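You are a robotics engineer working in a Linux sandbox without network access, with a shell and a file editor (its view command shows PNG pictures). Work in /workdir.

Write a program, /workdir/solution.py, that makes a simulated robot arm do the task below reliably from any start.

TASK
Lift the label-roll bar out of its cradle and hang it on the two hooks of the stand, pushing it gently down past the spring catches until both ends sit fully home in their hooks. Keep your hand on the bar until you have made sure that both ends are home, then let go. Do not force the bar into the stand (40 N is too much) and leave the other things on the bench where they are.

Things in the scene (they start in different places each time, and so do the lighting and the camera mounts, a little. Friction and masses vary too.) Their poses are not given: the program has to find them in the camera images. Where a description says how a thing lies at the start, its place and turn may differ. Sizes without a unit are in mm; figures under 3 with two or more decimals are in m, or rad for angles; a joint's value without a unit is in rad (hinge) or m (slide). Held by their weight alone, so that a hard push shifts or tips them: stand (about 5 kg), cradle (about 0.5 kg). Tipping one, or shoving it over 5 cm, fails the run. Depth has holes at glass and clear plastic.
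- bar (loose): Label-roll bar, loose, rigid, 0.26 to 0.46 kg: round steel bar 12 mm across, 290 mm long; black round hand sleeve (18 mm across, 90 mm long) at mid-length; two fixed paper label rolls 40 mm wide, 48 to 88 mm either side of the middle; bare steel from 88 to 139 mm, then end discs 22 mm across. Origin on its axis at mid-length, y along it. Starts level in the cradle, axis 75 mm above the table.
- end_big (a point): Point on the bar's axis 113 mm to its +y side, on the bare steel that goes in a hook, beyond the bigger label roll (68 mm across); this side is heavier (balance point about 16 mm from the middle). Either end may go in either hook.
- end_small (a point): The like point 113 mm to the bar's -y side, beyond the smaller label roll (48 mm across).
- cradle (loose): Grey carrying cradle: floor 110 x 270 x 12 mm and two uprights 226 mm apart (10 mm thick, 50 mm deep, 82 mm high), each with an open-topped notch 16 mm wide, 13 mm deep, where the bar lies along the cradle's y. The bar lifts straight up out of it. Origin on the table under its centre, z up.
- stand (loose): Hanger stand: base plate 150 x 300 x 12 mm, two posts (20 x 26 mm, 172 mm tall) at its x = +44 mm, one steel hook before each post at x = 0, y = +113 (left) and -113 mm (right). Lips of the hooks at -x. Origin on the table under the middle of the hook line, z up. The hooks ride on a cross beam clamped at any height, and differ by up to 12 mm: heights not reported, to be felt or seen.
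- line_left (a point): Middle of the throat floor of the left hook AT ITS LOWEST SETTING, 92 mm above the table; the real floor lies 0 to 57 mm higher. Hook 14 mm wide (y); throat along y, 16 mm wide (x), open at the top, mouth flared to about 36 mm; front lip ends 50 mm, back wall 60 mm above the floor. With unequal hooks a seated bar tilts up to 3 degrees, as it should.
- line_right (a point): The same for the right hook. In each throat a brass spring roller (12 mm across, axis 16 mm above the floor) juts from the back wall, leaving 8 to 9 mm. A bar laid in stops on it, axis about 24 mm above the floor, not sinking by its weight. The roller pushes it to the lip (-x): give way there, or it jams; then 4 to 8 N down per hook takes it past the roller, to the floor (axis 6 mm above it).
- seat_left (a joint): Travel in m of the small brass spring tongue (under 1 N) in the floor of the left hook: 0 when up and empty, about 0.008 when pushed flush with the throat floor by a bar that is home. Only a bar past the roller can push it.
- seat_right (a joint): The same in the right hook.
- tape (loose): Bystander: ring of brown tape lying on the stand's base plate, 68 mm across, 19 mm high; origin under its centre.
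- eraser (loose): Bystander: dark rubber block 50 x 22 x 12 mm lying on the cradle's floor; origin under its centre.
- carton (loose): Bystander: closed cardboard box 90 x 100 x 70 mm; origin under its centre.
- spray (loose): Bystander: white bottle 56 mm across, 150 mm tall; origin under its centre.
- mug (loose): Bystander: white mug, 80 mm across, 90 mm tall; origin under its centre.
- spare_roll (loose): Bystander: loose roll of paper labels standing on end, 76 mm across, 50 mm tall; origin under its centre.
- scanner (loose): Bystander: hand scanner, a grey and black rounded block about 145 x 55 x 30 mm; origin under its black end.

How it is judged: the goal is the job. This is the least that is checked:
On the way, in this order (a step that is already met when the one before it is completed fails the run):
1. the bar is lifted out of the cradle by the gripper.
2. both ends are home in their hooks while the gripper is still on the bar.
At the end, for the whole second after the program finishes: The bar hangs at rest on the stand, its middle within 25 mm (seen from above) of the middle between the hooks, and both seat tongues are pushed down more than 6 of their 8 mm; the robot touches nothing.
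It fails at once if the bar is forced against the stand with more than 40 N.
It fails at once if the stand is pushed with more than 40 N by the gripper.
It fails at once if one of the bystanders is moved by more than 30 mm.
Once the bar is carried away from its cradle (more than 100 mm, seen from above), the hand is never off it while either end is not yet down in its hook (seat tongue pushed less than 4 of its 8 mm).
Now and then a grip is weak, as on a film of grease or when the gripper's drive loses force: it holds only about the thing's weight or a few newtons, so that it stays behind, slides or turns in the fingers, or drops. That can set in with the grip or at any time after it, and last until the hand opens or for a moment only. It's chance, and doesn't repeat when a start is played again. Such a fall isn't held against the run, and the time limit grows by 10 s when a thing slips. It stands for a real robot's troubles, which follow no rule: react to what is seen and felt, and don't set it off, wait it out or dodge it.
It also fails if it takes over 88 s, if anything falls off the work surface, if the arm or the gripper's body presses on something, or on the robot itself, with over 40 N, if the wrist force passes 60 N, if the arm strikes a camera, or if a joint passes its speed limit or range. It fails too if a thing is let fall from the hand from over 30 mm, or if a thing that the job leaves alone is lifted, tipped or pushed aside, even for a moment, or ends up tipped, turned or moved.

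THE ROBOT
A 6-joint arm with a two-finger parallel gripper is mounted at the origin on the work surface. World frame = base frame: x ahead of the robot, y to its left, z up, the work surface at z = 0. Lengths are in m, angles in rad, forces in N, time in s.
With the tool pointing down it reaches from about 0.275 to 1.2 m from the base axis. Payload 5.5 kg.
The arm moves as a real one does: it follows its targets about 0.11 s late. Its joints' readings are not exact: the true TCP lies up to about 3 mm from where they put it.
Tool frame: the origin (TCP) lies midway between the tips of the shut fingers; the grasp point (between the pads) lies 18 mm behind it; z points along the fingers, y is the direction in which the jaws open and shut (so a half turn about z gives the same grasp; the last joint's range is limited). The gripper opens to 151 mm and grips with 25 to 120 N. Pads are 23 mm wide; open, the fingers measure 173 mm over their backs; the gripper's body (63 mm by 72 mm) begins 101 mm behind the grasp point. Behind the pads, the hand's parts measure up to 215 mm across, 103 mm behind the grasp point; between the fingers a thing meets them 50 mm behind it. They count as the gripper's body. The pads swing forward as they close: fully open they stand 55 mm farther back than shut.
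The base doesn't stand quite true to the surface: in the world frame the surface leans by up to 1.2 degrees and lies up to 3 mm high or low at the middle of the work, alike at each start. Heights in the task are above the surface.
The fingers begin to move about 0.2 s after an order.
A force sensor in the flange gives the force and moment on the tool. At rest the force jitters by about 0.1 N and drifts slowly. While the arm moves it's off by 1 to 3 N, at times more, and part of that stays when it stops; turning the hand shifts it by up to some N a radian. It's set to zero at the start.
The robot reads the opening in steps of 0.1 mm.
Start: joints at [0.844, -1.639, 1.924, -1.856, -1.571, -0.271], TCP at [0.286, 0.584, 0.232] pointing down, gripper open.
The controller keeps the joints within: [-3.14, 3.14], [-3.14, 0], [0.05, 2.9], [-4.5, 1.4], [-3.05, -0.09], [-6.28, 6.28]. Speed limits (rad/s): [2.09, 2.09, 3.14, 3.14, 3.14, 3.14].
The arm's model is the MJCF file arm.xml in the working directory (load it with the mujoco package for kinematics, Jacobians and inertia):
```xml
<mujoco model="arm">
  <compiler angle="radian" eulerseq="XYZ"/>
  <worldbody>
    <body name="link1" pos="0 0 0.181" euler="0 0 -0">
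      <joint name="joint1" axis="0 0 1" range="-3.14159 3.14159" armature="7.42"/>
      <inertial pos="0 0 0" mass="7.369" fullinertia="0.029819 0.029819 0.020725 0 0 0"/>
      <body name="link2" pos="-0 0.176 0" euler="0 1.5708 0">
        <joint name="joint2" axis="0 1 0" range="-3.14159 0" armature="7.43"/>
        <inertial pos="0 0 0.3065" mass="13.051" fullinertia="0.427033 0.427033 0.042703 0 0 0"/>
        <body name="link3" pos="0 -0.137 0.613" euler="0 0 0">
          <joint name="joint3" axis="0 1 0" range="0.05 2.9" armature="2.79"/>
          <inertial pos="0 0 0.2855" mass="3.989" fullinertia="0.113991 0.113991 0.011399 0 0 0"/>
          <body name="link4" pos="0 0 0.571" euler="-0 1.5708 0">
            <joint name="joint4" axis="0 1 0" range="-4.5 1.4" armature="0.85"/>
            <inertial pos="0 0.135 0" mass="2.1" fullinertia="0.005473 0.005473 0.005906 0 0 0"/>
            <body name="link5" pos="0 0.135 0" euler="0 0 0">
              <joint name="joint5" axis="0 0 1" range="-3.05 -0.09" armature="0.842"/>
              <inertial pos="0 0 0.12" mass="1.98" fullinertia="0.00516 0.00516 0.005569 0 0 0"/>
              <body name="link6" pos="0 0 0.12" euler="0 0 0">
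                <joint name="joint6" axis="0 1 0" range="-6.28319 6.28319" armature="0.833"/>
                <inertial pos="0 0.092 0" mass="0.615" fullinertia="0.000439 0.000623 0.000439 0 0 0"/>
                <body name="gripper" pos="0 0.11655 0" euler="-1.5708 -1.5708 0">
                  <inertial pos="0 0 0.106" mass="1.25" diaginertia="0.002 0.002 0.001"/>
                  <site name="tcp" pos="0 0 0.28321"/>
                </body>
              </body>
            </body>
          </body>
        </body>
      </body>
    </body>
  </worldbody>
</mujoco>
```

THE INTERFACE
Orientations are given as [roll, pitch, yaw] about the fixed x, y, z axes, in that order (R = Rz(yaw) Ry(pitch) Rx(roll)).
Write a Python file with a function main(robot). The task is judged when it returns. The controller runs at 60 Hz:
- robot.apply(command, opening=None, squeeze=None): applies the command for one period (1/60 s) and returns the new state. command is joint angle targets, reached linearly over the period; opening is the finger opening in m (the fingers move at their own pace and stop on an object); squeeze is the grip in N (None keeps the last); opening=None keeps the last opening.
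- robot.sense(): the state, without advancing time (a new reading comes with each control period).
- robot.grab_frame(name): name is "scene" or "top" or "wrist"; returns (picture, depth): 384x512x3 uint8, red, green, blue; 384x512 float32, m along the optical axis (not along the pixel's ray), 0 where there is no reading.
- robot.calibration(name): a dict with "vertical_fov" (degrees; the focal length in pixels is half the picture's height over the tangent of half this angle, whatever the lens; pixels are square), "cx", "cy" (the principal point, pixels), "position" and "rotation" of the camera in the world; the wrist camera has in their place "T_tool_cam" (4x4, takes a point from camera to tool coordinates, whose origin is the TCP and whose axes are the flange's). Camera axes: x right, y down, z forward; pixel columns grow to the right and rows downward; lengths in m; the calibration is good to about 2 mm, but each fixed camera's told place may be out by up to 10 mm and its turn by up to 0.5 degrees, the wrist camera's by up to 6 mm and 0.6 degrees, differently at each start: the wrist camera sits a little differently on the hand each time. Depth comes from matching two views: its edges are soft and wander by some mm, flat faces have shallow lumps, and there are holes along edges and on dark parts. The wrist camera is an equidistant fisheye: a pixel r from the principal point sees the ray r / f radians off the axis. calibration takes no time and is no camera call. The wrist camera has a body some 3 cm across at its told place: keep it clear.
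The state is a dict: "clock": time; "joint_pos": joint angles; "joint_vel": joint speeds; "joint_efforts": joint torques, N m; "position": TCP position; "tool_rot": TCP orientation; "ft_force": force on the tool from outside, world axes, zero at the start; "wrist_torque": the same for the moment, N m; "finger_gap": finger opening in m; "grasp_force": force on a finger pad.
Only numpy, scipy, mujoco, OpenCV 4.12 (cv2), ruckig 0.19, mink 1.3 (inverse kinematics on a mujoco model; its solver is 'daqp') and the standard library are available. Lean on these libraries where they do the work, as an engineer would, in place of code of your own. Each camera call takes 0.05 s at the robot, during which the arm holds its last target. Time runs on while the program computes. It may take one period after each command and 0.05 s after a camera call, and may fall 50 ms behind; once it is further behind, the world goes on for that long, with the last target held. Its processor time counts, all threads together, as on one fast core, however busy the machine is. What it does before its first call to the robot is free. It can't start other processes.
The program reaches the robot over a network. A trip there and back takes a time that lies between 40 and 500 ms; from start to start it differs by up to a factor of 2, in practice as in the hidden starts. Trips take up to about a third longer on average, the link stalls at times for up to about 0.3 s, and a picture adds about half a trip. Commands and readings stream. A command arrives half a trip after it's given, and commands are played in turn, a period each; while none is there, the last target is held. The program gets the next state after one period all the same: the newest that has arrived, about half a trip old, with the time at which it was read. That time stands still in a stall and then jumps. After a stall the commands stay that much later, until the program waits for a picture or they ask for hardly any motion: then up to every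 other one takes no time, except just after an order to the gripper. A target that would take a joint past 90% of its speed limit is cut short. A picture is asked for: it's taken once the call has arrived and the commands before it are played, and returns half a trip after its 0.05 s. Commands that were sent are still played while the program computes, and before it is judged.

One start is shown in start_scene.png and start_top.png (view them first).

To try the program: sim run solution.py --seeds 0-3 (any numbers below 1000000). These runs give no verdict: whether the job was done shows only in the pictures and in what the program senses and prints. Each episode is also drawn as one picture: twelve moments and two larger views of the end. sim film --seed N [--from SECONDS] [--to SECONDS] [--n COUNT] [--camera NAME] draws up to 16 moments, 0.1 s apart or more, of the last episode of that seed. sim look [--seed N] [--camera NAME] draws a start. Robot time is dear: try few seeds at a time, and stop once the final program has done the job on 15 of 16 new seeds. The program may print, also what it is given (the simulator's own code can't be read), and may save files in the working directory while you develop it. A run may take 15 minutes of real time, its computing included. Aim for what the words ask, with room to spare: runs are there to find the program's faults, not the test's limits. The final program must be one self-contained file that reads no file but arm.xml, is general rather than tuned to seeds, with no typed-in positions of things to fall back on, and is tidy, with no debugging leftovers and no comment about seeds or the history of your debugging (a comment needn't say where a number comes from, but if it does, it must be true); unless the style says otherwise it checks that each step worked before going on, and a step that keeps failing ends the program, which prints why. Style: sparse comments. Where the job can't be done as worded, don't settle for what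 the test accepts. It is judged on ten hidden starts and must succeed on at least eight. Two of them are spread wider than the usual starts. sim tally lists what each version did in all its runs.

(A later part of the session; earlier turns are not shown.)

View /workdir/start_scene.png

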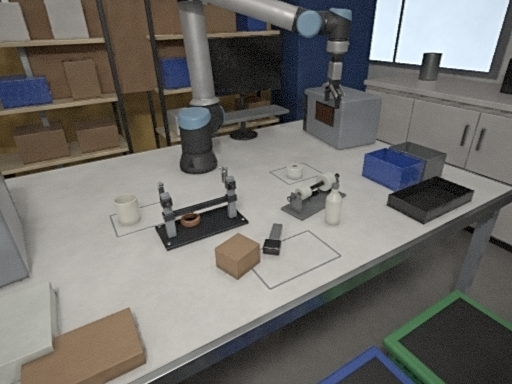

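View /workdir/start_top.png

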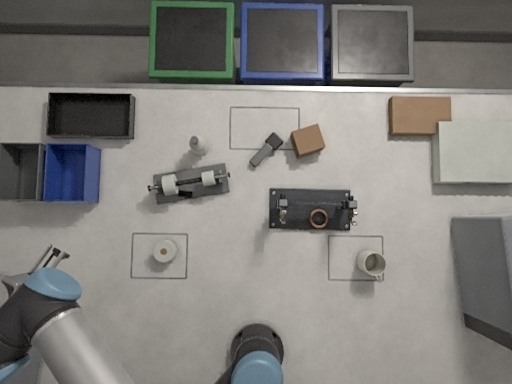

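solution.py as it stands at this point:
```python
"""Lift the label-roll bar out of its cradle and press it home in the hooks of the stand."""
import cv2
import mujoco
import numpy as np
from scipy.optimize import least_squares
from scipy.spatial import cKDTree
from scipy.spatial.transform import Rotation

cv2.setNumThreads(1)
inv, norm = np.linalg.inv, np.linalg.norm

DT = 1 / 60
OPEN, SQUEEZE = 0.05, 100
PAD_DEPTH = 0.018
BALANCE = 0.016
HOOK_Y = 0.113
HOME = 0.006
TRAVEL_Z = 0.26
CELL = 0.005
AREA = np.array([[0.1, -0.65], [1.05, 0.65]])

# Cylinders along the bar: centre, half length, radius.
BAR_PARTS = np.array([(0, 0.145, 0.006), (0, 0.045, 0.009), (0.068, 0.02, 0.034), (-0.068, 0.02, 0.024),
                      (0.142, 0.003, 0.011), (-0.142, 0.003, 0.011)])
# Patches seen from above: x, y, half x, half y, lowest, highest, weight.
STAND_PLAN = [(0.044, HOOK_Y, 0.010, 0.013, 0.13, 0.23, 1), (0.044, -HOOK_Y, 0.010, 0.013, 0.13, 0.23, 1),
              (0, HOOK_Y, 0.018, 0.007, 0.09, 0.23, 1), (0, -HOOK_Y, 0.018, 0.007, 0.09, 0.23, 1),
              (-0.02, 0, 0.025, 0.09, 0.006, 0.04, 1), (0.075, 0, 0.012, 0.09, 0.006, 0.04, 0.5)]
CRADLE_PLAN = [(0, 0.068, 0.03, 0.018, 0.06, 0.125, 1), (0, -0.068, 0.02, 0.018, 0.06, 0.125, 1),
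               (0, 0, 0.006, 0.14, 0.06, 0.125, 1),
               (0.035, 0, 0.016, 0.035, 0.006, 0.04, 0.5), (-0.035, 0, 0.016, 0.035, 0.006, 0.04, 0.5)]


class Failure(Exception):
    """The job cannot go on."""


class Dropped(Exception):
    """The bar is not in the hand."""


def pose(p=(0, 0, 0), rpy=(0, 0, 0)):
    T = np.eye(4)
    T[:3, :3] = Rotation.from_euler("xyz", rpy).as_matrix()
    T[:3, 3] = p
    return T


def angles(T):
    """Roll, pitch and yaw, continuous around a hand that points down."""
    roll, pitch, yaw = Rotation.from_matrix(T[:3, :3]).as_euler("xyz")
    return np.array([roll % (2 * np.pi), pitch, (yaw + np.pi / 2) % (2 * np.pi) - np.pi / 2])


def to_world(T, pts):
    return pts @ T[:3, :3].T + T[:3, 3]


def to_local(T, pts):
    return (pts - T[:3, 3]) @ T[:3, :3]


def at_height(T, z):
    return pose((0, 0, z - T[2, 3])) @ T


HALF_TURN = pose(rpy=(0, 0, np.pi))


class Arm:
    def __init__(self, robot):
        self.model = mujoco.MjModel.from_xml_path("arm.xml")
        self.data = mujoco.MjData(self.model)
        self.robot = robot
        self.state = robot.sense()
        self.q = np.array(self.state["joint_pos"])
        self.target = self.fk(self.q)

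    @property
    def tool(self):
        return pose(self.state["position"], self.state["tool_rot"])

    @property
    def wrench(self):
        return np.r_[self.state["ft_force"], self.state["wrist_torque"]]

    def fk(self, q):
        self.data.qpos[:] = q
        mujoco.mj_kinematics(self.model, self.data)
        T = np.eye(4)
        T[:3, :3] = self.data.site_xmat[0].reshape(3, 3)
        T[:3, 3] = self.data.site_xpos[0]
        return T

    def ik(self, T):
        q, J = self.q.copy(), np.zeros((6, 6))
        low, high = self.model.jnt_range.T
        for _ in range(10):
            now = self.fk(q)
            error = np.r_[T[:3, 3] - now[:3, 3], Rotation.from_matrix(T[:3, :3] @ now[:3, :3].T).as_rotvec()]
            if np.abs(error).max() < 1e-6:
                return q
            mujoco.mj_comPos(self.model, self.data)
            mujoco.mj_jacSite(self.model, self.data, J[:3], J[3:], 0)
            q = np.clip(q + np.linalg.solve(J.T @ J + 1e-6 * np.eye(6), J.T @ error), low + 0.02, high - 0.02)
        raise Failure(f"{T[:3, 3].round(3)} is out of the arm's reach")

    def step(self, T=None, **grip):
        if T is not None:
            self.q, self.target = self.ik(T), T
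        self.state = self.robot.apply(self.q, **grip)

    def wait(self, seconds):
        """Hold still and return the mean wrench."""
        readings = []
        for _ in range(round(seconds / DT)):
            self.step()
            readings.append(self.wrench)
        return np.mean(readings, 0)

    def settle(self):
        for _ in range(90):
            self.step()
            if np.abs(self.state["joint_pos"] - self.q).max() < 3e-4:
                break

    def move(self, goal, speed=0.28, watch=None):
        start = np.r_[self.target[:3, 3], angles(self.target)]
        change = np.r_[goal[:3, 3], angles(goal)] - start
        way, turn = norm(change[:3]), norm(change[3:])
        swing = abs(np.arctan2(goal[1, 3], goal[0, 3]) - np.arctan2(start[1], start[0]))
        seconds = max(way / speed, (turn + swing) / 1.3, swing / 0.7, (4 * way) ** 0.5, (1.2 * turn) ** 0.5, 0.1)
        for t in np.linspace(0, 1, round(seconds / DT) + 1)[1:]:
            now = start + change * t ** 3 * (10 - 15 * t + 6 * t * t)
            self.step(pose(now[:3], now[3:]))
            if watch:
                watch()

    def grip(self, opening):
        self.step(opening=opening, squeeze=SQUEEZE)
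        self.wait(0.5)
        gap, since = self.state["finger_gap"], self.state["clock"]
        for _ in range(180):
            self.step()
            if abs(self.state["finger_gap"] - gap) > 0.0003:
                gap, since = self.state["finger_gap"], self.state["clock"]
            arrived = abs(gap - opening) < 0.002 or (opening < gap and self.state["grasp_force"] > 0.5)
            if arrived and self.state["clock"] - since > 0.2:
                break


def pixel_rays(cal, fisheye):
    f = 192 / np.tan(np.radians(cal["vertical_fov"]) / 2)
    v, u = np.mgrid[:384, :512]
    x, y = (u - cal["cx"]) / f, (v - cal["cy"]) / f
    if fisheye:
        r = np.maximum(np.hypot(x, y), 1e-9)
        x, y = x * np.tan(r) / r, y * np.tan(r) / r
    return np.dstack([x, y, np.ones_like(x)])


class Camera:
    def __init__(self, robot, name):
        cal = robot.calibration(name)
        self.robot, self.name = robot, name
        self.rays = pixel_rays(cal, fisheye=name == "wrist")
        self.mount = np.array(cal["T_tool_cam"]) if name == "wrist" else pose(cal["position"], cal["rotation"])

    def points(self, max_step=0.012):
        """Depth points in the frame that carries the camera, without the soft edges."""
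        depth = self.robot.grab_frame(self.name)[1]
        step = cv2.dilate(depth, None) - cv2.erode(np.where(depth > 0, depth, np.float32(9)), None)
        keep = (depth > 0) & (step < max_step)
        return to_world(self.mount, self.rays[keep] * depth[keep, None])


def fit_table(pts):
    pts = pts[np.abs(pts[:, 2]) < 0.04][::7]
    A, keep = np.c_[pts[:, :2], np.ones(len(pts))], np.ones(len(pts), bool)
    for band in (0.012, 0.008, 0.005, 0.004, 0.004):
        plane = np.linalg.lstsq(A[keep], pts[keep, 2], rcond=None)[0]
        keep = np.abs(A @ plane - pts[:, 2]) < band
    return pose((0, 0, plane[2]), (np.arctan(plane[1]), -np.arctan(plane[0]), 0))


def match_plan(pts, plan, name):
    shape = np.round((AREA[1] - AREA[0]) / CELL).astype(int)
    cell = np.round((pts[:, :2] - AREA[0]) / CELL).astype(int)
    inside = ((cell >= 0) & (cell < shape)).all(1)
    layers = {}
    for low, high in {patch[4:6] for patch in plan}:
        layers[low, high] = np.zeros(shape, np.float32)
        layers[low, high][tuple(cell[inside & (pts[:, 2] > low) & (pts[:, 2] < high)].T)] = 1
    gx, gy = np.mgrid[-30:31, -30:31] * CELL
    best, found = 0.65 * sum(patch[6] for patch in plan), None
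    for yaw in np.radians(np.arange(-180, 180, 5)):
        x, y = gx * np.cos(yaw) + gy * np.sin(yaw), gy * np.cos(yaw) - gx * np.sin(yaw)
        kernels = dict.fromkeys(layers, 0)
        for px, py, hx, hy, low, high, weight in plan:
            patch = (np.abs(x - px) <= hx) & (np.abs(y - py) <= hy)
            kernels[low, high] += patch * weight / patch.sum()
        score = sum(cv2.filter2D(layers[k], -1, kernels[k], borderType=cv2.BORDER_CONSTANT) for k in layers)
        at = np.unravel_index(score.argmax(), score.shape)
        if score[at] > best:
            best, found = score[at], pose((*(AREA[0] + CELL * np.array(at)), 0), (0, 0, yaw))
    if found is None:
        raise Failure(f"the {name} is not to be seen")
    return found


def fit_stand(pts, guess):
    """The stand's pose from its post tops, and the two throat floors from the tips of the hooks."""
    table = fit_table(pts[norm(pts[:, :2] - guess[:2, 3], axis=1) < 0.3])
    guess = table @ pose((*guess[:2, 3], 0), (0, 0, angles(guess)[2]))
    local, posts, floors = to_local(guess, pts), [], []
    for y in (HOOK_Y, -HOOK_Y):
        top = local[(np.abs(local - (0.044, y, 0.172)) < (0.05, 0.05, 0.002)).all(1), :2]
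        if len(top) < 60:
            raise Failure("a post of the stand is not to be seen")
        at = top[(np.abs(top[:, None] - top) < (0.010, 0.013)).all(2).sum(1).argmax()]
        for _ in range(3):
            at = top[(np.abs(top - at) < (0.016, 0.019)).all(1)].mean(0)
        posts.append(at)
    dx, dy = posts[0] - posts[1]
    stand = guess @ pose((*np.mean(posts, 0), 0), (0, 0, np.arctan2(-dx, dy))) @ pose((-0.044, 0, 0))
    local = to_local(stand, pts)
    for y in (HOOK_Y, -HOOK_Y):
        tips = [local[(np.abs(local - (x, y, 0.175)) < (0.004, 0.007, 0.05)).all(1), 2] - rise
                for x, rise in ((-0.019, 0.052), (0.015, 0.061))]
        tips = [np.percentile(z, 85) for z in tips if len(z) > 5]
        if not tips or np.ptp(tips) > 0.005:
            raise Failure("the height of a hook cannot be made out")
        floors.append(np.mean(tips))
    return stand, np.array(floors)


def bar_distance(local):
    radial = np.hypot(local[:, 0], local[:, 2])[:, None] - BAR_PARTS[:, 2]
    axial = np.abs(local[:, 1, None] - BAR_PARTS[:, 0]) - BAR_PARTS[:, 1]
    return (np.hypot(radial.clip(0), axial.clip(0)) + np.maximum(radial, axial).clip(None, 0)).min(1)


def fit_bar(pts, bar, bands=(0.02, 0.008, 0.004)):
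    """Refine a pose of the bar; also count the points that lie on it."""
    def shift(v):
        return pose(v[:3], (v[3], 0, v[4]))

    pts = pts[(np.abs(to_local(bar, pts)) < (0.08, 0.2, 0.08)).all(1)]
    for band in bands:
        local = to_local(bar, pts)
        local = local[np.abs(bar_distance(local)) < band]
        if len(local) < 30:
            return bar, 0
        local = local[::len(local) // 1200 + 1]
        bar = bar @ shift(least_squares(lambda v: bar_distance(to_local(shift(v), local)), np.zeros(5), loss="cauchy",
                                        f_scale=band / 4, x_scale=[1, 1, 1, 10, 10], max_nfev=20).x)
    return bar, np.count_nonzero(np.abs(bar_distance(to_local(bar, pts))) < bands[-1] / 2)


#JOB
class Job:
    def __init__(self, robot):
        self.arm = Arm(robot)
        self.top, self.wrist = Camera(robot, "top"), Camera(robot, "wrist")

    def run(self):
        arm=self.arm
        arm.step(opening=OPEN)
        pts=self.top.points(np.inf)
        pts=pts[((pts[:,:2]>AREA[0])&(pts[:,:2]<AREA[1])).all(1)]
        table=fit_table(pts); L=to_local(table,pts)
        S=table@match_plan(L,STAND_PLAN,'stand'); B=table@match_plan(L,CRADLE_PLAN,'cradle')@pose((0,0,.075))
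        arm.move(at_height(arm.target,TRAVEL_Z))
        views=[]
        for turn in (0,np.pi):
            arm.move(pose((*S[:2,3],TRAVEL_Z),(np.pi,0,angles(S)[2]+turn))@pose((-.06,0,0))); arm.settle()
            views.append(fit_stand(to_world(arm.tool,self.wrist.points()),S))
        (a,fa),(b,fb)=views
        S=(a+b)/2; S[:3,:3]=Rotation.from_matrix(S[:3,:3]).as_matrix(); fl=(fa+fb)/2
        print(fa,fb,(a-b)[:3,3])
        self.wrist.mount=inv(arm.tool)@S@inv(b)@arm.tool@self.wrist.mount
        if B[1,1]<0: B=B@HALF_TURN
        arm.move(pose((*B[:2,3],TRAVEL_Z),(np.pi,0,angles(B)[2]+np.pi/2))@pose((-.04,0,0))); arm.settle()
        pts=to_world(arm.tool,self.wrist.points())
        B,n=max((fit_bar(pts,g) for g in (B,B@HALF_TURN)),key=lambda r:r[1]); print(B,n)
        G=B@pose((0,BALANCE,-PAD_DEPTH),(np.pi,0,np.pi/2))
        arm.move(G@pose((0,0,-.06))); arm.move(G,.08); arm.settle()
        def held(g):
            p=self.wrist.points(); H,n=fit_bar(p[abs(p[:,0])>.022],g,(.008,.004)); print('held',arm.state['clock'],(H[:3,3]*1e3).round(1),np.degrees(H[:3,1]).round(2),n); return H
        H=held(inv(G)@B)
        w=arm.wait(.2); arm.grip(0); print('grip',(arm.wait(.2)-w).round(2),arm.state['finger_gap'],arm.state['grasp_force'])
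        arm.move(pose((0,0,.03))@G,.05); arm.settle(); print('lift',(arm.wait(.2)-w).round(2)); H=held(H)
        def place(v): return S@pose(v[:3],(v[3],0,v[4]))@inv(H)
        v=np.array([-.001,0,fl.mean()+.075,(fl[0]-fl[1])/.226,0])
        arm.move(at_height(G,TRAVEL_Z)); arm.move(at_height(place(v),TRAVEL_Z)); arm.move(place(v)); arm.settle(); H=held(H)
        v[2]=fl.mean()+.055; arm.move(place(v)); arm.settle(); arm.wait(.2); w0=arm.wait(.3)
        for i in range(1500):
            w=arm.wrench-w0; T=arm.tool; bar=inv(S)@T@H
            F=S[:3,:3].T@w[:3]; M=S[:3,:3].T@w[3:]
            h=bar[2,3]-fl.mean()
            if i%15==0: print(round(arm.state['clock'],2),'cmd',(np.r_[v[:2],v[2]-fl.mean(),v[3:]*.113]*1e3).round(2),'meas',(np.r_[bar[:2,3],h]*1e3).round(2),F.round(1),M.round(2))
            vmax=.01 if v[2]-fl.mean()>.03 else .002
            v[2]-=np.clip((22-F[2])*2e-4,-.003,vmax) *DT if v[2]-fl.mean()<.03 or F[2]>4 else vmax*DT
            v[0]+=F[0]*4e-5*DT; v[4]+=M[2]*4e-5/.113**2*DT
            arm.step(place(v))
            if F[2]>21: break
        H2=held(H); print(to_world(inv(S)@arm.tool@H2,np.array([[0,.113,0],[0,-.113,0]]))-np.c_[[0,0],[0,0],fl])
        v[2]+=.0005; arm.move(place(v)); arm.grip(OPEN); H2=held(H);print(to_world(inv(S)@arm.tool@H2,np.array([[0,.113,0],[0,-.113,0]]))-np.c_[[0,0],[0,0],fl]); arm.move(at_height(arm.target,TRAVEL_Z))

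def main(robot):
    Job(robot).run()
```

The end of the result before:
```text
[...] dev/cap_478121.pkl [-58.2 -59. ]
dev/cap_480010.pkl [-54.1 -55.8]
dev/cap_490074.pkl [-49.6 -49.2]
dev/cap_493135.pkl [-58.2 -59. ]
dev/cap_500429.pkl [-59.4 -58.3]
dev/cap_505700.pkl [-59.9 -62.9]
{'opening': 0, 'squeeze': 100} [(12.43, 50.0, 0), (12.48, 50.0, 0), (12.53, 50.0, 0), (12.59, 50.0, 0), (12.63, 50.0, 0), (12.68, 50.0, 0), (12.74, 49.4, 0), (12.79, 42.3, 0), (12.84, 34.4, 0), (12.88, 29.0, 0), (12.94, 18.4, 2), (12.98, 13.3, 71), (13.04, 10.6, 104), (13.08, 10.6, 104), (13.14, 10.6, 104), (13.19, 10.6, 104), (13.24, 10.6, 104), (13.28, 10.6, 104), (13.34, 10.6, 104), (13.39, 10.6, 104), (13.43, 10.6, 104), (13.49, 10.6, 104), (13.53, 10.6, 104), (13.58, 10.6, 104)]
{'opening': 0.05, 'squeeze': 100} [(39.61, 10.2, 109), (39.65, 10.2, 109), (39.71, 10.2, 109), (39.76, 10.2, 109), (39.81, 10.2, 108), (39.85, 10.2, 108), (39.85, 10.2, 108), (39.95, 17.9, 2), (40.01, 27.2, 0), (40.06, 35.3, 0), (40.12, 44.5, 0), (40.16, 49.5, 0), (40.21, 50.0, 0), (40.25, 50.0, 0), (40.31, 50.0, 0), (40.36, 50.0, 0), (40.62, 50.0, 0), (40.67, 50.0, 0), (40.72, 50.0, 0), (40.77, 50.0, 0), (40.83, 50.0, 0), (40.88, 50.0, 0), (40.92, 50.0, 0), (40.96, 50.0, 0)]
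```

```bash
cd /workdir; sed -e '/^#JOB/d' -e 's/^OPEN, SQUEEZE = .*/OPEN, SQUEEZE = 0.05, 80/' -e 's/^HOME = 0.006/HOME, ON_ROLLER = 0.006, 0.024\nSEATING_FORCE, JAM_FORCE = 13, 23\nGIVE = 1e-4  # m\/s per N/' dev/head.py > solution.py
cat >> solution.py <<'E'
def upright(bar):
    """The same bar, rolled about its axis so that its x is level."""
    x, y, z = bar[:3, 1]
    return pose(bar[:3, 3], (np.arcsin(z), 0, np.arctan2(-x, y)))


def best_fit(pts, guesses, **options):
    return max((fit_bar(pts, guess, **options) for guess in guesses), key=lambda fit: fit[1])


def retry(look, tries=3):
    for left in reversed(range(tries)):
        try:
            return look()
        except Failure:
            if not left:
                raise


class Job:
    def __init__(self, robot):
        self.arm = Arm(robot)
        self.top, self.wrist = Camera(robot, "top"), Camera(robot, "wrist")
        self.parked = at_height(self.arm.target, TRAVEL_Z)
        self.stand = self.floors = self.background = None
        self.held = None  # the bar in the tool frame
        self.tare = None

    def say(self, text):
        print(f"{self.arm.state['clock']:5.1f} s  {text}")

    def run(self):
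        arm = self.arm
        arm.step(opening=OPEN)
        bar = retry(self.survey)
        arm.move(self.parked)
        self.measure_stand()
        for _ in range(5):
            try:
                bar = self.grasp(bar)
                if not self.in_hooks():
                    self.lift(bar)
                    bar = None
                    self.carry()
                    bar = self.hung(ON_ROLLER)
                    self.approach()
                self.seat()
                self.release()
                arm.move(at_height(arm.target, TRAVEL_Z))
                arm.settle()
                return
            except Dropped as why:
                self.say(f"{why}; taking it again")
                arm.grip(OPEN)
                arm.move(at_height(arm.target, TRAVEL_Z))
        raise Failure("the bar keeps getting away")

    def overview(self):
        pts = self.top.points(np.inf)
        pts = pts[((pts[:, :2] > AREA[0]) & (pts[:, :2] < AREA[1])).all(1)]
        table = fit_table(pts)
        return table, to_local(table, pts)

    def survey(self):
        table, pts = self.overview()
        self.stand = table @ match_plan(pts, STAND_PLAN, "stand")
        bar = match_plan(pts, CRADLE_PLAN, "bar") @ pose((0, 0, 0.075))
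        self.background = pts[bar_distance(to_local(bar, pts)) > 0.012]
        return table @ bar

    def close_view(self):
        self.arm.settle()
        pts = self.wrist.points()
        return to_world(self.arm.tool, pts[pts[:, 2] > 0.01])

    def hover(self, over, turn, back):
        self.arm.move(pose((*over[:2, 3], TRAVEL_Z), (np.pi, 0, angles(over)[2] + turn)) @ pose((-back, 0, 0)))

    def measure_stand(self):
        """Two views half a turn apart: their mean is free of the camera's mounting error, and reveals it."""
        views = []
        for turn in (0, np.pi):
            self.hover(self.stand, turn, 0.06)
            views.append(retry(lambda: fit_stand(self.close_view(), self.stand)))
        (first, first_floors), (last, last_floors) = views
        if norm((first - last)[:3, 3]) > 0.035 or np.abs(first_floors - last_floors).max() > 0.005:
            raise Failure("the two views of the stand disagree")
        self.stand, self.floors = (first + last) / 2, (first_floors + last_floors) / 2
        self.stand[:3, :3] = Rotation.from_matrix(self.stand[:3, :3]).as_matrix()
        tool = self.arm.tool
        self.wrist.mount = inv(tool) @ self.stand @ inv(last) @ tool @ self.wrist.mount
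        self.say(f"hook floors {np.round(self.floors * 1000, 1)} mm above the table")

    def search(self):
        """Find a fallen bar among what is new in the top view."""
        self.arm.move(self.parked)
        self.arm.settle()
        table, pts = self.overview()
        pts = pts[(pts[:, 2] > 0.018) & (pts[:, 2] < 0.23) & (norm(pts[:, :2], axis=1) > 0.2)]
        pts = pts[cKDTree(self.background).query(pts)[0] > 0.008]
        best, found, rest = 150, None, pts
        for _ in range(3):
            if len(rest) < 100:
                break
            crowd = cKDTree(rest).query_ball_point(rest, 0.09, return_length=True)
            near = norm(rest - rest[crowd.argmax()], axis=1) < 0.13
            middle = rest[near].mean(0)
            x, y, z = np.linalg.svd(rest[near] - middle, full_matrices=False)[2][0]
            axis = pose(middle - (0, 0, 0.02), (np.arcsin(z), 0, np.arctan2(-x, y)))
            guesses = [axis @ pose((0, along, 0), (0, 0, turn)) for along in (-0.03, 0, 0.03) for turn in (0, np.pi)]
            bar, count = best_fit(pts, guesses, bands=(0.04, 0.015, 0.008))
            if count > best:
                best, found = count, bar
            rest = rest[~near]
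        if found is None:
            raise Failure("the fallen bar is not to be seen")
        return upright(table @ found)

    def measure_bar(self, guess):
        self.hover(guess, np.pi / 2, 0.05)
        bar, count = best_fit(self.bar_view(guess), (guess, guess @ HALF_TURN), bands=(0.03, 0.012, 0.004))
        for _ in range(12):
            if count < 1500:
                break
            pts, before = self.bar_view(bar), bar
            bar, count = fit_bar(pts, bar)
            if count >= 1500 and norm((bar - before)[:3, 3]) < 0.002:
                return upright(bar), pts
        return None

    def bar_view(self, bar):
        pts = self.close_view()
        return pts[(to_local(self.stand, pts)[:, 2] > 0.008) & (norm(pts - bar[:3, 3], axis=1) < 0.22)]

    def grasp(self, guess):
        arm = self.arm
        seen = None if guess is None else self.measure_bar(guess)
        for _ in range(2):
            seen = seen or self.measure_bar(self.search())
        if not seen:
            raise Failure("the bar cannot be made out lying still")
        bar, pts = seen
        grip = self.plan_grip(bar, pts)
        above = grip @ pose((0, 0, -0.05))
        if norm((above - arm.target)[:2]) > 0.3:
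            arm.move(at_height(above, TRAVEL_Z))
        arm.move(above)
        self.tare = arm.wait(0.2)
        arm.move(grip, 0.05, self.watch_force)
        arm.settle()
        self.tare = arm.wait(0.1)
        arm.grip(0)
        self.held = inv(grip) @ bar
        self.check_grip()
        return bar

    def plan_grip(self, bar, pts):
        """Grip as near the balance point and as deep as the things around the sleeve allow."""
        local = to_local(bar, pts)
        local = local[bar_distance(local) > 0.008]
        for along in (BALANCE, 0, -BALANCE):
            under = local[(np.abs(local[:, :2] - (0, along)) < (0.045, 0.016)).all(1) & (np.abs(local[:, 0]) > 0.015), 2]
            table = -to_local(self.stand, to_world(bar, np.array([0, along, 0])))[2]
            ground = np.sort(under)[-15] if len(under) >= 15 else table
            depth = min(PAD_DEPTH, -ground - 0.009)
            if depth > 0.009:
                return bar @ pose((0, along, -depth), (np.pi, 0, np.pi / 2))
        raise Failure("there is no room for the fingers around the sleeve")

    def watch_force(self):
        if norm((self.arm.wrench - self.tare)[:3]) > 20:
            self.arm.move(pose((0, 0, 0.002)) @ self.arm.tool)
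            raise Failure("the hand met something unexpected")

    def watch_grip(self):
        if self.arm.state["finger_gap"] < 0.005:
            raise Dropped("the bar is not in the fingers")

    def check_grip(self):
        """Look where the bar sits in the hand; return how far it has slid and turned since the last look."""
        self.arm.settle()
        self.watch_grip()
        pts = self.wrist.points()
        pts = pts[np.abs(pts[:, 0]) > 0.022]
        before = self.held
        now, count = fit_bar(pts, before, (0.012, 0.004))
        if count < 5000:
            now, count = best_fit(pts, [before @ pose(rpy=(tilt, 0, 0)) for tilt in (0, 0.3, -0.3, 0.6, -0.6)])
        if count < 2500:
            self.arm.wait(0.5)
            self.watch_grip()
            raise Failure("the fingers hold something, but the bar is not to be seen in them")
        self.held = now
        balance = np.array([0, BALANCE, 0])
        return norm(to_world(now, balance) - to_world(before, balance)), norm(now[:3, 1] - before[:3, 1])

    def hung(self, heights, x=-0.001, y=0, yaw=0):
        """Pose of the bar with its ends at these heights above the left and right throat floors."""
        left, right = self.floors + heights
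        return self.stand @ pose((x, y, (left + right) / 2), (np.arctan2(left - right, 2 * HOOK_Y), 0, yaw))

    def ends(self, tool):
        """Where the bar's axis passes the left and right hooks, from the middles of their throat floors."""
        ends = to_world(inv(self.stand) @ tool @ self.held, np.array([[0, HOOK_Y, 0], [0, -HOOK_Y, 0]]))
        return ends - np.c_[(0, 0), (HOOK_Y, -HOOK_Y), self.floors]

    def in_hooks(self):
        return (np.abs(self.ends(self.arm.tool) - (0, 0, 0.018)) < (0.007, 0.025, 0.018)).all()

    def is_home(self):
        return self.in_hooks() and (self.ends(self.arm.tool)[:, 2] < HOME + 0.003).all()

    @property
    def over_stand(self):
        return self.hung(self.floors.max() - self.floors + 0.12) @ inv(self.held)

    def lift(self, rest):
        arm = self.arm
        grip = arm.target
        for height, speed in ((grip[2, 3] + 0.025, 0.04), (self.over_stand[2, 3], 0.15)):
            arm.move(at_height(grip, max(height, arm.target[2, 3])), speed, self.watch_grip)
            slid, turned = self.check_grip()
            if slid > 0.004 or turned > 0.06 or arm.state["grasp_force"] < SQUEEZE / 3:
                for rise, speed in ((0.015, 0.15), (0.001, 0.02)):
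                    arm.move(pose((0, 0, rise)) @ rest @ inv(self.held), speed, self.watch_grip)
                raise Dropped("the grip is weak, so the bar was put back")

    def carry(self):
        self.arm.move(self.over_stand, 0.25, self.watch_grip)
        self.check_grip()

    def approach(self):
        arm = self.arm
        arm.move(self.hung(0.078) @ inv(self.held), 0.08, self.watch_grip)
        self.check_grip()
        arm.move(self.hung(0.058) @ inv(self.held), 0.04, self.watch_grip)
        self.check_grip()
        arm.move(self.hung(0.056) @ inv(self.held), 0.01, self.watch_grip)
        arm.settle()
        self.tare = arm.wait(0.3)

    def contact(self):
        """Force on the bar along the stand's x and z, and the moment about its z."""
        force, moment = (self.arm.wrench - self.tare).reshape(2, 3) @ self.stand[:3, :3]
        return force[0], force[2], moment[2]

    def seat(self):
        arm = self.arm
        for _ in range(8):
            past_rollers = self.ends(arm.tool)[:, 2].max() < ON_ROLLER - 0.003
            stopped = self.press(HOME - 0.004 if past_rollers else ON_ROLLER - 0.008)
            slid, _ = self.check_grip()
            self.say(f"ends {np.round(self.ends(arm.tool)[:, 2] * 1000, 1)} mm above the floors, "
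                     f"pushing {self.contact()[1]:.0f} N, slid {slid * 1000:.1f} mm")
            if self.is_home():
                if past_rollers:
                    return
            elif slid > 0.003 and self.in_hooks():
                self.renew_grip()
            elif stopped:
                arm.move(pose((0, 0, 0.003)) @ arm.target, 0.01)
                arm.settle()
        raise Failure("the bar does not go home under a gentle push")

    def press(self, lowest):
        """Lower the bar, higher end first, giving way sideways. True if it was stopped above `lowest`."""
        arm = self.arm
        ends = self.ends(arm.target)
        x, y = ends[:, :2].mean(0)
        yaw = (ends[1, 0] - ends[0, 0]) / (2 * HOOK_Y)
        level, clock, stale = ends[:, 2].max(), None, 0
        for _ in range(round(12 / DT)):
            self.watch_grip()
            stale = stale + 1 if arm.state["clock"] == clock else 0
            clock = arm.state["clock"]
            side, up, twist = self.contact()
            near_floor = level < HOME + 0.001
            if up > (SEATING_FORCE if near_floor else JAM_FORCE):
                return True
            if level < lowest:
                return False
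            if stale < 4:
                limit = 0.0015 if near_floor else 0.004 if level < ON_ROLLER + 0.003 else 0.014
                spare = JAM_FORCE + 4 - np.hypot(up, side)
                level -= DT * (limit if spare > JAM_FORCE else np.clip(1.6 * GIVE * spare, 0, limit))
                x += DT * GIVE * (side - np.clip(side, -1, 1))
                yaw += DT * GIVE * (twist - np.clip(twist, -0.05, 0.05)) / HOOK_Y ** 2
            arm.step(self.hung(np.minimum(ends[:, 2], level), x, y, yaw) @ inv(self.held))
        return True

    def renew_grip(self):
        """Open and shut the hand while one finger keeps the bar pressed against the lips."""
        self.say("the bar slides in the fingers; gripping anew with one finger kept on it")
        arm = self.arm
        start, gap, sleeve = arm.target, arm.state["finger_gap"], 2 * BAR_PARTS[1, 2]
        rise = -to_world(self.held, np.array([0, BALANCE, 0]))[2] - PAD_DEPTH
        times, openings = (0.8, 2.2, 2.6, 4.0), (gap, 0.030, 0.030, sleeve - 0.002)
        lean = 0.0006
        for t in np.arange(0, 4.2, DT):
            lean = np.clip(lean + DT * GIVE * (7 - self.contact()[0]), -0.002, 0.004)
            follow = max(0, np.interp(t - 0.09, times, openings) - sleeve) / 2
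            shift = self.stand[:3, :3] @ (-lean - follow, 0, np.interp(t, (1.6, 3.4), (0, rise)))
            arm.step(pose(shift) @ start, opening=np.interp(t, times, openings) if t > times[0] else None)
        arm.grip(0)
        self.check_grip()

    def release(self):
        arm = self.arm
        arm.move(at_height(arm.target, arm.tool[2, 3]), 0.005)
        arm.grip(OPEN)
        if arm.state["finger_gap"] < OPEN - 0.01:
            raise Failure("the hand does not open")
        self.check_grip()
        if not self.is_home():
            raise Dropped("an end came up again")
        self.say(f"let go; ends {np.round(self.ends(arm.tool)[:, 2] * 1000, 1)} mm above the floors, both home")


def main(robot):
    job = Job(robot)
    try:
        job.run()
    except Failure as why:
        job.say(f"giving up: {why}")
E
cat solution.py dev/wrap.py > dev/run.py; sim run dev/run.py --seeds 2-5
```

```text
seed 2: ran (47.88 s, 0.91 s of it while the program computed)
  peaks (forces smoothed over 0.04 s; joint_speed as a share of its limit): {'wrist_N': 13.77, 'joint_speed': 0.74}
  printed:
      6.4 s  hook floors [129.5 125.4] mm above the table
     35.3 s  ends [10.3 23.1] mm above the floors, pushing 2 N, slid 0.3 mm
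     38.8 s  ends [13.  11.3] mm above the floors, pushing -3 N, slid 0.2 mm
     43.7 s  ends [6.  5.8] mm above the floors, pushing 17 N, slid 0.2 mm
     45.1 s  let go; ends [6.2 6.1] mm above the floors, both home
    /workdir/dev/log_493135.pkl
seed 3: ran (46.28 s, 0.89 s of it while the program computed)
  peaks (forces smoothed over 0.04 s; joint_speed as a share of its limit): {'wrist_N': 14.09, 'joint_speed': 0.74}
  printed:
      7.7 s  hook floors [129.6 130.9] mm above the table
     36.2 s  ends [14.8 18. ] mm above the floors, pushing 3 N, slid 0.2 mm
     42.4 s  ends [5.3 5.2] mm above the floors, pushing 16 N, slid 0.1 mm
     43.6 s  let go; ends [5.6 5.3] mm above the floors, both home
    /workdir/dev/log_505700.pkl
seed 4: ran (44.98 s, 0.9 s of it while the program computed)
  peaks (forces smoothed over 0.04 s; joint_speed as a share of its limit): {'wrist_N': 13.49, 'joint_speed': 0.76}
  printed:
      6.5 s  hook floors [128.5 131.7] mm above the table
     34.9 s  ends [14.8 17.4] mm above the floors, pushing 2 N, slid 0.2 mm
     40.9 s  ends [5.8 5.7] mm above the floors, pushing 16 N, slid 0.2 mm
     42.2 s  let go; ends [6.1 5.5] mm above the floors, both home
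    /workdir/dev/log_480010.pkl
seed 5: ran (46.65 s, 0.88 s of it while the program computed)
  peaks (forces smoothed over 0.04 s; joint_speed as a share of its limit): {'wrist_N': 11.87, 'joint_speed': 0.77}
  printed:
      7.7 s  hook floors [131.2 132.3] mm above the table
     36.3 s  ends [13.2 19.1] mm above the floors, pushing 3 N, slid 0.3 mm
     42.6 s  ends [6.1 5.8] mm above the floors, pushing 16 N, slid 0.1 mm
     43.8 s  let go; ends [6.3 5.7] mm above the floors, both home
    /workdir/dev/log_490074.pkl
seed 2 drawn, picture: /workdir/pics/film_14_2.png
seed 3 drawn, picture: /workdir/pics/film_14_3.png
seed 4 drawn, picture: /workdir/pics/film_14_4.png
seed 5 drawn, picture: /workdir/pics/film_14_5.png
4 run
```

```bash
cd /workdir; cat > dev/t3.py <<'E'
import pickle,sys,numpy as np
np.set_printoptions(suppress=True,linewidth=200)
log,fr,cal=pickle.load(open(sys.argv[1],'rb')); a,b,st=map(float,sys.argv[2:5])
print([(n[0],round(log[max(i-1,0)][2]['clock'],1)) for n,i,f in fr])
w0=None
for i,(q,k,s) in enumerate(log):
    if a<s['clock']<b and i%int(st)==0:
        w=np.r_[s['ft_force'],s['wrist_torque']]
        if w0 is None: w0=w
        print(round(s['clock'],2),(s['position']*1e3).round(1),(w-w0)[:3].round(1),(w-w0)[3:].round(2),round(s['finger_gap']*1e3,1),round(s['grasp_force'],1),k.get('opening') and round(k['opening']*1e3,1))
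E
python3 dev/t3.py dev/log_493135.pkl 26 46 18
```

View /workdir/pics/film_14_2.png

```text
[('t', 0.0), ('w', 3.3), ('w', 6.4), ('w', 8.9), ('w', 9.2), ('w', 14.1), ('w', 16.4), ('w', 19.2), ('w', 22.5), ('w', 24.8), ('w', 27.0), ('w', 35.3), ('w', 38.8), ('w', 43.7), ('w', 45.1)]
26.01 [578.4 184.4 170. ] [0. 0. 0.] [0. 0. 0.] 12.7 81.7 None
26.29 [578.5 184.4 170. ] [ 0.  -0.1  0.3] [-0.    0.01 -0.01] 12.7 81.7 None
26.61 [578.4 184.4 170. ] [ 0.2 -0.1  0.2] [-0.    0.01 -0.  ] 12.7 81.7 None
26.92 [578.5 184.4 170. ] [-0.1 -0.3  0.2] [ 0.    0.01 -0.02] 12.7 81.7 None
27.44 [578.5 184.4 169.9] [-0.2 -0.4  0.2] [ 0.    0.02 -0.01] 12.7 81.7 None
27.74 [578.4 184.4 168. ] [-0.1  0.2  0.4] [-0.    0.01 -0.  ] 12.7 81.7 None
28.04 [578.4 184.4 168. ] [-0.  -0.1  0.3] [0.01 0.01 0.  ] 12.7 81.7 None
28.33 [578.4 184.4 168. ] [-0.3  0.1  0.3] [-0.01 -0.   -0.01] 12.7 81.7 None
28.64 [578.4 184.4 168. ] [ 0.1 -0.1  0.4] [ 0.    0.01 -0.01] 12.7 81.7 None
28.93 [578.4 184.4 168. ] [ 0.  -0.   0.2] [ 0.01  0.01 -0.01] 12.7 81.7 None
29.23 [578.4 184.4 168. ] [-0.   0.1  0.6] [ 0.    0.01 -0.01] 12.7 81.7 None
29.53 [578.5 184.4 167. ] [-0.2 -0.3  0.4] [ 0.01  0.   -0.01] 12.7 81.7 None
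29.83 [578.4 184.4 162.8] [-0.9 -0.6 -0. ] [ 0.    0.   -0.02] 12.7 81.7 None
30.12 [578.4 184.4 158.9] [-0.2 -0.6 -0.2] [-0.    0.   -0.01] 12.7 81.7 None
30.43 [578.4 184.4 154.7] [-0.5 -0.1  0.1] [ 0.    0.01 -0.  ] 12.7 81.7 None
30.63 [578.3 184.3 151.9] [-1.2 -0.4 -0.1] [ 0.    0.01 -0.01] 12.7 81.7 None
31.02 [578.3 184.3 149. ] [-0.5 -0.7  0.1] [ 0.01  0.01 -0.  ] 12.7 81.7 None
31.34 [578.3 184.3 146.2] [-0.  -0.5 -0.1] [ 0.    0.02 -0.01] 12.7 81.7 None
31.63 [578.3 184.3 142.1] [-0.4  0.3 -0.4] [0.   0.02 0.01] 12.7 81.7 None
31.93 [578.2 184.3 138.6] [-0.5  0.3 -0.3] [-0.  0. -0.] 12.7 81.7 None
32.24 [578.2 184.3 137.4] [-3.6 -0.4  3. ] [-0.13  1.12  0.07] 12.7 82.2 None
32.48 [577.9 184.2 136.5] [-10.2  -1.6   9. ] [-0.48  3.53  0.1 ] 12.7 83.0 None
32.82 [577.4 184.2 135. ] [-9.3 -1.5  6.8] [-0.52  3.26  0.22] 12.7 82.8 None
33.14 [577.4 184.2 134.4] [-7.7 -0.9  6.9] [-0.4   2.7   0.14] 12.7 82.8 None
33.44 [577.3 184.2 133.7] [-6.4 -0.5  6.7] [-0.31  2.18  0.14] 12.7 82.7 None
33.74 [577.2 184.2 132.9] [-5.9 -0.2  6.9] [-0.26  1.75  0.12] 12.7 82.7 None
34.03 [577.2 184.2 132.1] [-3.9  0.1  5.9] [-0.22  1.34  0.1 ] 12.7 82.5 None
34.33 [577.1 184.1 131.3] [-2.9  0.4  5. ] [-0.23  1.    0.08] 12.7 82.4 None
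34.64 [577.1 184.1 130.3] [-2.7  0.6  4.6] [-0.27  0.76  0.09] 12.7 82.4 None
34.94 [577.1 184.1 129.5] [-2.3  0.4  3.7] [-0.33  0.56  0.08] 12.7 82.2 None
35.24 [577.1 184.  128.4] [-1.   0.2  2.9] [-0.55  0.17  0.07] 12.7 82.1 None
35.76 [577.1 184.  128.2] [-0.8  0.1  2.4] [-0.62  0.19  0.07] 12.7 82.1 None
36.04 [577.  184.1 127.7] [-0.3  0.7  1.9] [-0.66 -0.02  0.08] 12.7 81.9 None
36.35 [577.  184.2 127.1] [-0.3  0.6  0.6] [-0.67 -0.33  0.06] 12.7 81.7 None
36.65 [577.  184.3 126.5] [ 0.3  0.  -0.9] [-0.67 -0.6   0.04] 12.7 81.8 None
36.97 [576.9 184.4 125.9] [ 1.4  0.6 -1.8] [-0.59 -0.85  0.04] 12.7 81.8 None
37.25 [576.9 184.5 125.4] [ 2.3  0.5 -3. ] [-0.46 -0.99  0.05] 12.7 81.9 None
37.57 [576.9 184.6 124.9] [ 2.2  0.3 -3.2] [-0.39 -1.04  0.04] 12.6 81.9 None
37.84 [576.9 184.6 124.9] [ 2.3  0.1 -3.3] [-0.4  -1.05  0.03] 12.6 81.9 None
38.16 [576.9 184.6 124.9] [ 2.5  0.2 -3. ] [-0.4  -1.05  0.05] 12.6 81.9 None
38.47 [576.9 184.6 124.9] [ 2.3  0.2 -3.2] [-0.4  -1.05  0.04] 12.6 81.9 None
38.77 [576.9 184.6 124.9] [ 2.4  0.4 -2.9] [-0.4  -1.04  0.04] 12.6 81.9 None
39.28 [576.8 184.6 124.7] [ 1.8  0.2 -3.5] [-0.3  -0.96  0.03] 12.6 81.9 None
39.59 [576.9 184.5 124.1] [ 1.8 -0.7 -3.7] [-0.15 -0.87  0.03] 12.6 81.9 None
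39.88 [576.9 184.5 123.3] [ 0.7  0.  -2. ] [-0.01 -0.42  0.06] 12.6 82.1 None
40.17 [576.9 184.5 122.2] [ 0.9 -0.1 -2.5] [ 0.03 -0.58  0.04] 12.6 82.2 None
40.48 [577.  184.5 121. ] [ 0.1  0.  -0.6] [-0.08 -0.41  0.03] 12.6 82.3 None
40.78 [577.  184.5 120. ] [-0.1  0.   0.7] [-0.15 -0.1   0.06] 12.6 82.6 None
41.08 [577.1 184.5 119.2] [-0.3  0.2  1.5] [-0.12  0.01  0.03] 12.6 82.7 None
41.38 [577.1 184.5 118.8] [-0.6  0.4  2.1] [-0.14  0.03  0.01] 12.6 82.8 None
41.68 [577.3 184.5 118.6] [-1.4  0.1  6.2] [-0.19  0.38 -0.02] 12.6 83.4 None
41.98 [577.6 184.5 118.4] [-2.6 -0.3 10.3] [-0.21  0.67 -0.01] 12.6 84.1 None
42.28 [577.8 184.5 118.3] [-3.6 -0.1 15.4] [-0.2   0.99  0.02] 12.6 84.8 None
42.59 [578.  184.5 118.3] [-3.6 -0.6 17.4] [-0.18  1.19  0.  ] 12.6 85.1 None
42.86 [578.  184.5 118.3] [-3.2 -0.6 17.4] [-0.19  1.19  0.01] 12.6 85.1 None
43.17 [578.  184.5 118.3] [-3.5 -0.7 17.3] [-0.18  1.19  0.01] 12.6 85.1 None
43.48 [578.  184.5 118.3] [-3.7 -0.4 17.1] [-0.19  1.18  0.02] 12.6 85.1 None
44.08 [578.  184.5 118.3] [-3.3 -0.4 17.1] [-0.19  1.19  0.01] 12.6 85.1 None
44.41 [577.6 184.5 118.6] [-0.1 -0.2  5.8] [-0.24 -0.35  0.02] 12.6 83.5 None
44.71 [577.2 184.5 118.3] [-0.7 -0.   4. ] [-0.04  0.01 -0.  ] 34.9 0.0 None
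45.01 [577.2 184.5 118.3] [-0.9 -0.1  3.9] [-0.04  0.01 -0.01] 50.0 0.0 None
45.49 [577.1 184.5 118.4] [-0.5  0.1  3.3] [-0.05 -0.   -0.01] 50.0 0.0 None
45.83 [576.3 184.5 145.7] [-1.5 -0.2  0.7] [-0.06  0.03 -0.  ] 50.0 0.0 None
```

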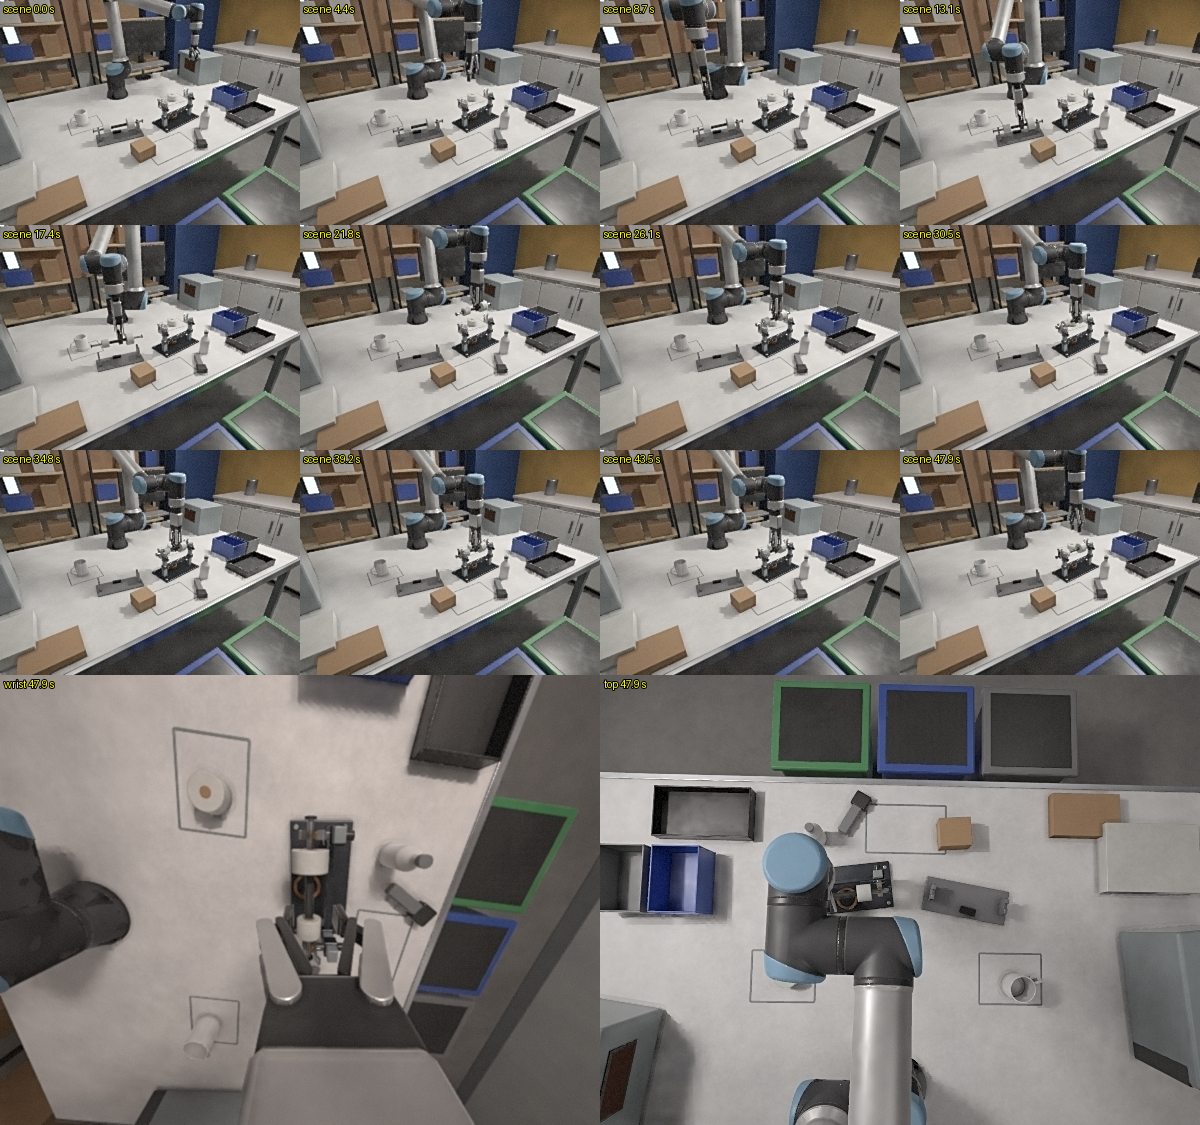

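```bash
cd /workdir; python3 - <<'E'
s=open('solution.py').read()
def rep(a,b):
    global s
    assert s.count(a)==1,a
    s=s.replace(a,b)
rep('''        for _ in range(90):
            self.step()
            if np.abs(self.state["joint_pos"] - self.q).max() < 3e-4:
                break
''','''        self.wait(0.2)
        for _ in range(90):
            self.step()
            if np.abs(self.state["joint_pos"] - self.q).max() < 0.015 and np.abs(self.state["joint_vel"]).max() < 0.004:
                break
''')
rep('''        self.arm.settle()
        pts = self.wrist.points()
        return to_world(self.arm.tool, pts[pts[:, 2] > 0.01])
''','''        pts = self.hand_view()
        return to_world(self.arm.tool, pts[pts[:, 2] > 0.01])
''')
rep('''    def close_view(self):
''','''    def hand_view(self):
        self.arm.settle()
        pts = self.wrist.points()
        self.arm.step()
        return pts

    def close_view(self):
''')
rep('''        self.arm.settle()
        self.watch_grip()
        pts = self.wrist.points()
''','''        pts = self.hand_view()
        self.watch_grip()
''')
rep('x=-0.001,','x=-0.0015,')
rep('''        arm.move(self.hung(0.056) @ inv(self.held), 0.01, self.watch_grip)
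        arm.settle()
''','')
open('solution.py','w').write(s)
E
cat > dev/fault.py <<'E'

_ap=_Rec.apply
_F=dict(n=None,done=False,weak=False)
def _arm_fault(name,delay):
    f=getattr(Job,name)
    def g(self,*a):
        if not _F['done']: _F.update(done=True,n=-delay)
        return f(self,*a)
    setattr(Job,name,g)
def _apply(s,q,**k):
    if _F['n'] is not None:
        _F['n']+=1
        if _F['n']==1: k=dict(opening=WIDTH); print('FAULT',s.log[-1][2]['clock'])
        if _F['n']==CLOSE: k=dict(opening=0)
    return _ap(s,q,**k)
_Rec.apply=_apply
E
t(){ (cat solution.py dev/wrap.py dev/fault.py; echo "WIDTH,CLOSE=$3,$4; _arm_fault('$1',$2)") > dev/f.py; sim run dev/f.py --seeds $5; }
declare -f t > dev/t.sh
t carry 40 0.03 25 6; t seat 150 0.0180 -999 7
```

```text
seed 6: ran (52.44 s, 1.42 s of it while the program computed)
  peaks (forces smoothed over 0.04 s; joint_speed as a share of its limit): {'wrist_N': 19.17, 'joint_speed': 0.9}
  printed:
      6.5 s  hook floors [132.6 142. ] mm above the table
    FAULT 17.35
     18.4 s  the bar is not in the fingers; taking it again
     44.5 s  ends [15.6 15.8] mm above the floors, pushing 2 N, slid 0.2 mm
     48.4 s  ends [6.3 6.4] mm above the floors, pushing 16 N, slid 0.1 mm
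     49.9 s  let go; ends [6.6 6.8] mm above the floors, both home
    /workdir/dev/log_515513.pkl
seed 6 drawn, picture: /workdir/pics/film_15_6.png
1 run
seed 7: ran (44.23 s, 0.88 s of it while the program computed)
  peaks (forces smoothed over 0.04 s; joint_speed as a share of its limit): {'wrist_N': 12.76, 'joint_speed': 0.8}
  printed:
      7.6 s  hook floors [138.1 142.1] mm above the table
    FAULT 24.575
     27.8 s  ends [24.1 24. ] mm above the floors, pushing 4 N, slid 8.1 mm
     27.8 s  the bar slides in the fingers; gripping anew with one finger kept on it
     36.2 s  ends [16.4 16. ] mm above the floors, pushing 3 N, slid 0.1 mm
     40.2 s  ends [6.2 6. ] mm above the floors, pushing 16 N, slid 0.1 mm
     41.7 s  let go; ends [6.4 6.3] mm above the floors, both home
    /workdir/dev/log_473791.pkl
seed 7 drawn, picture: /workdir/pics/film_16_7.png
1 run
```

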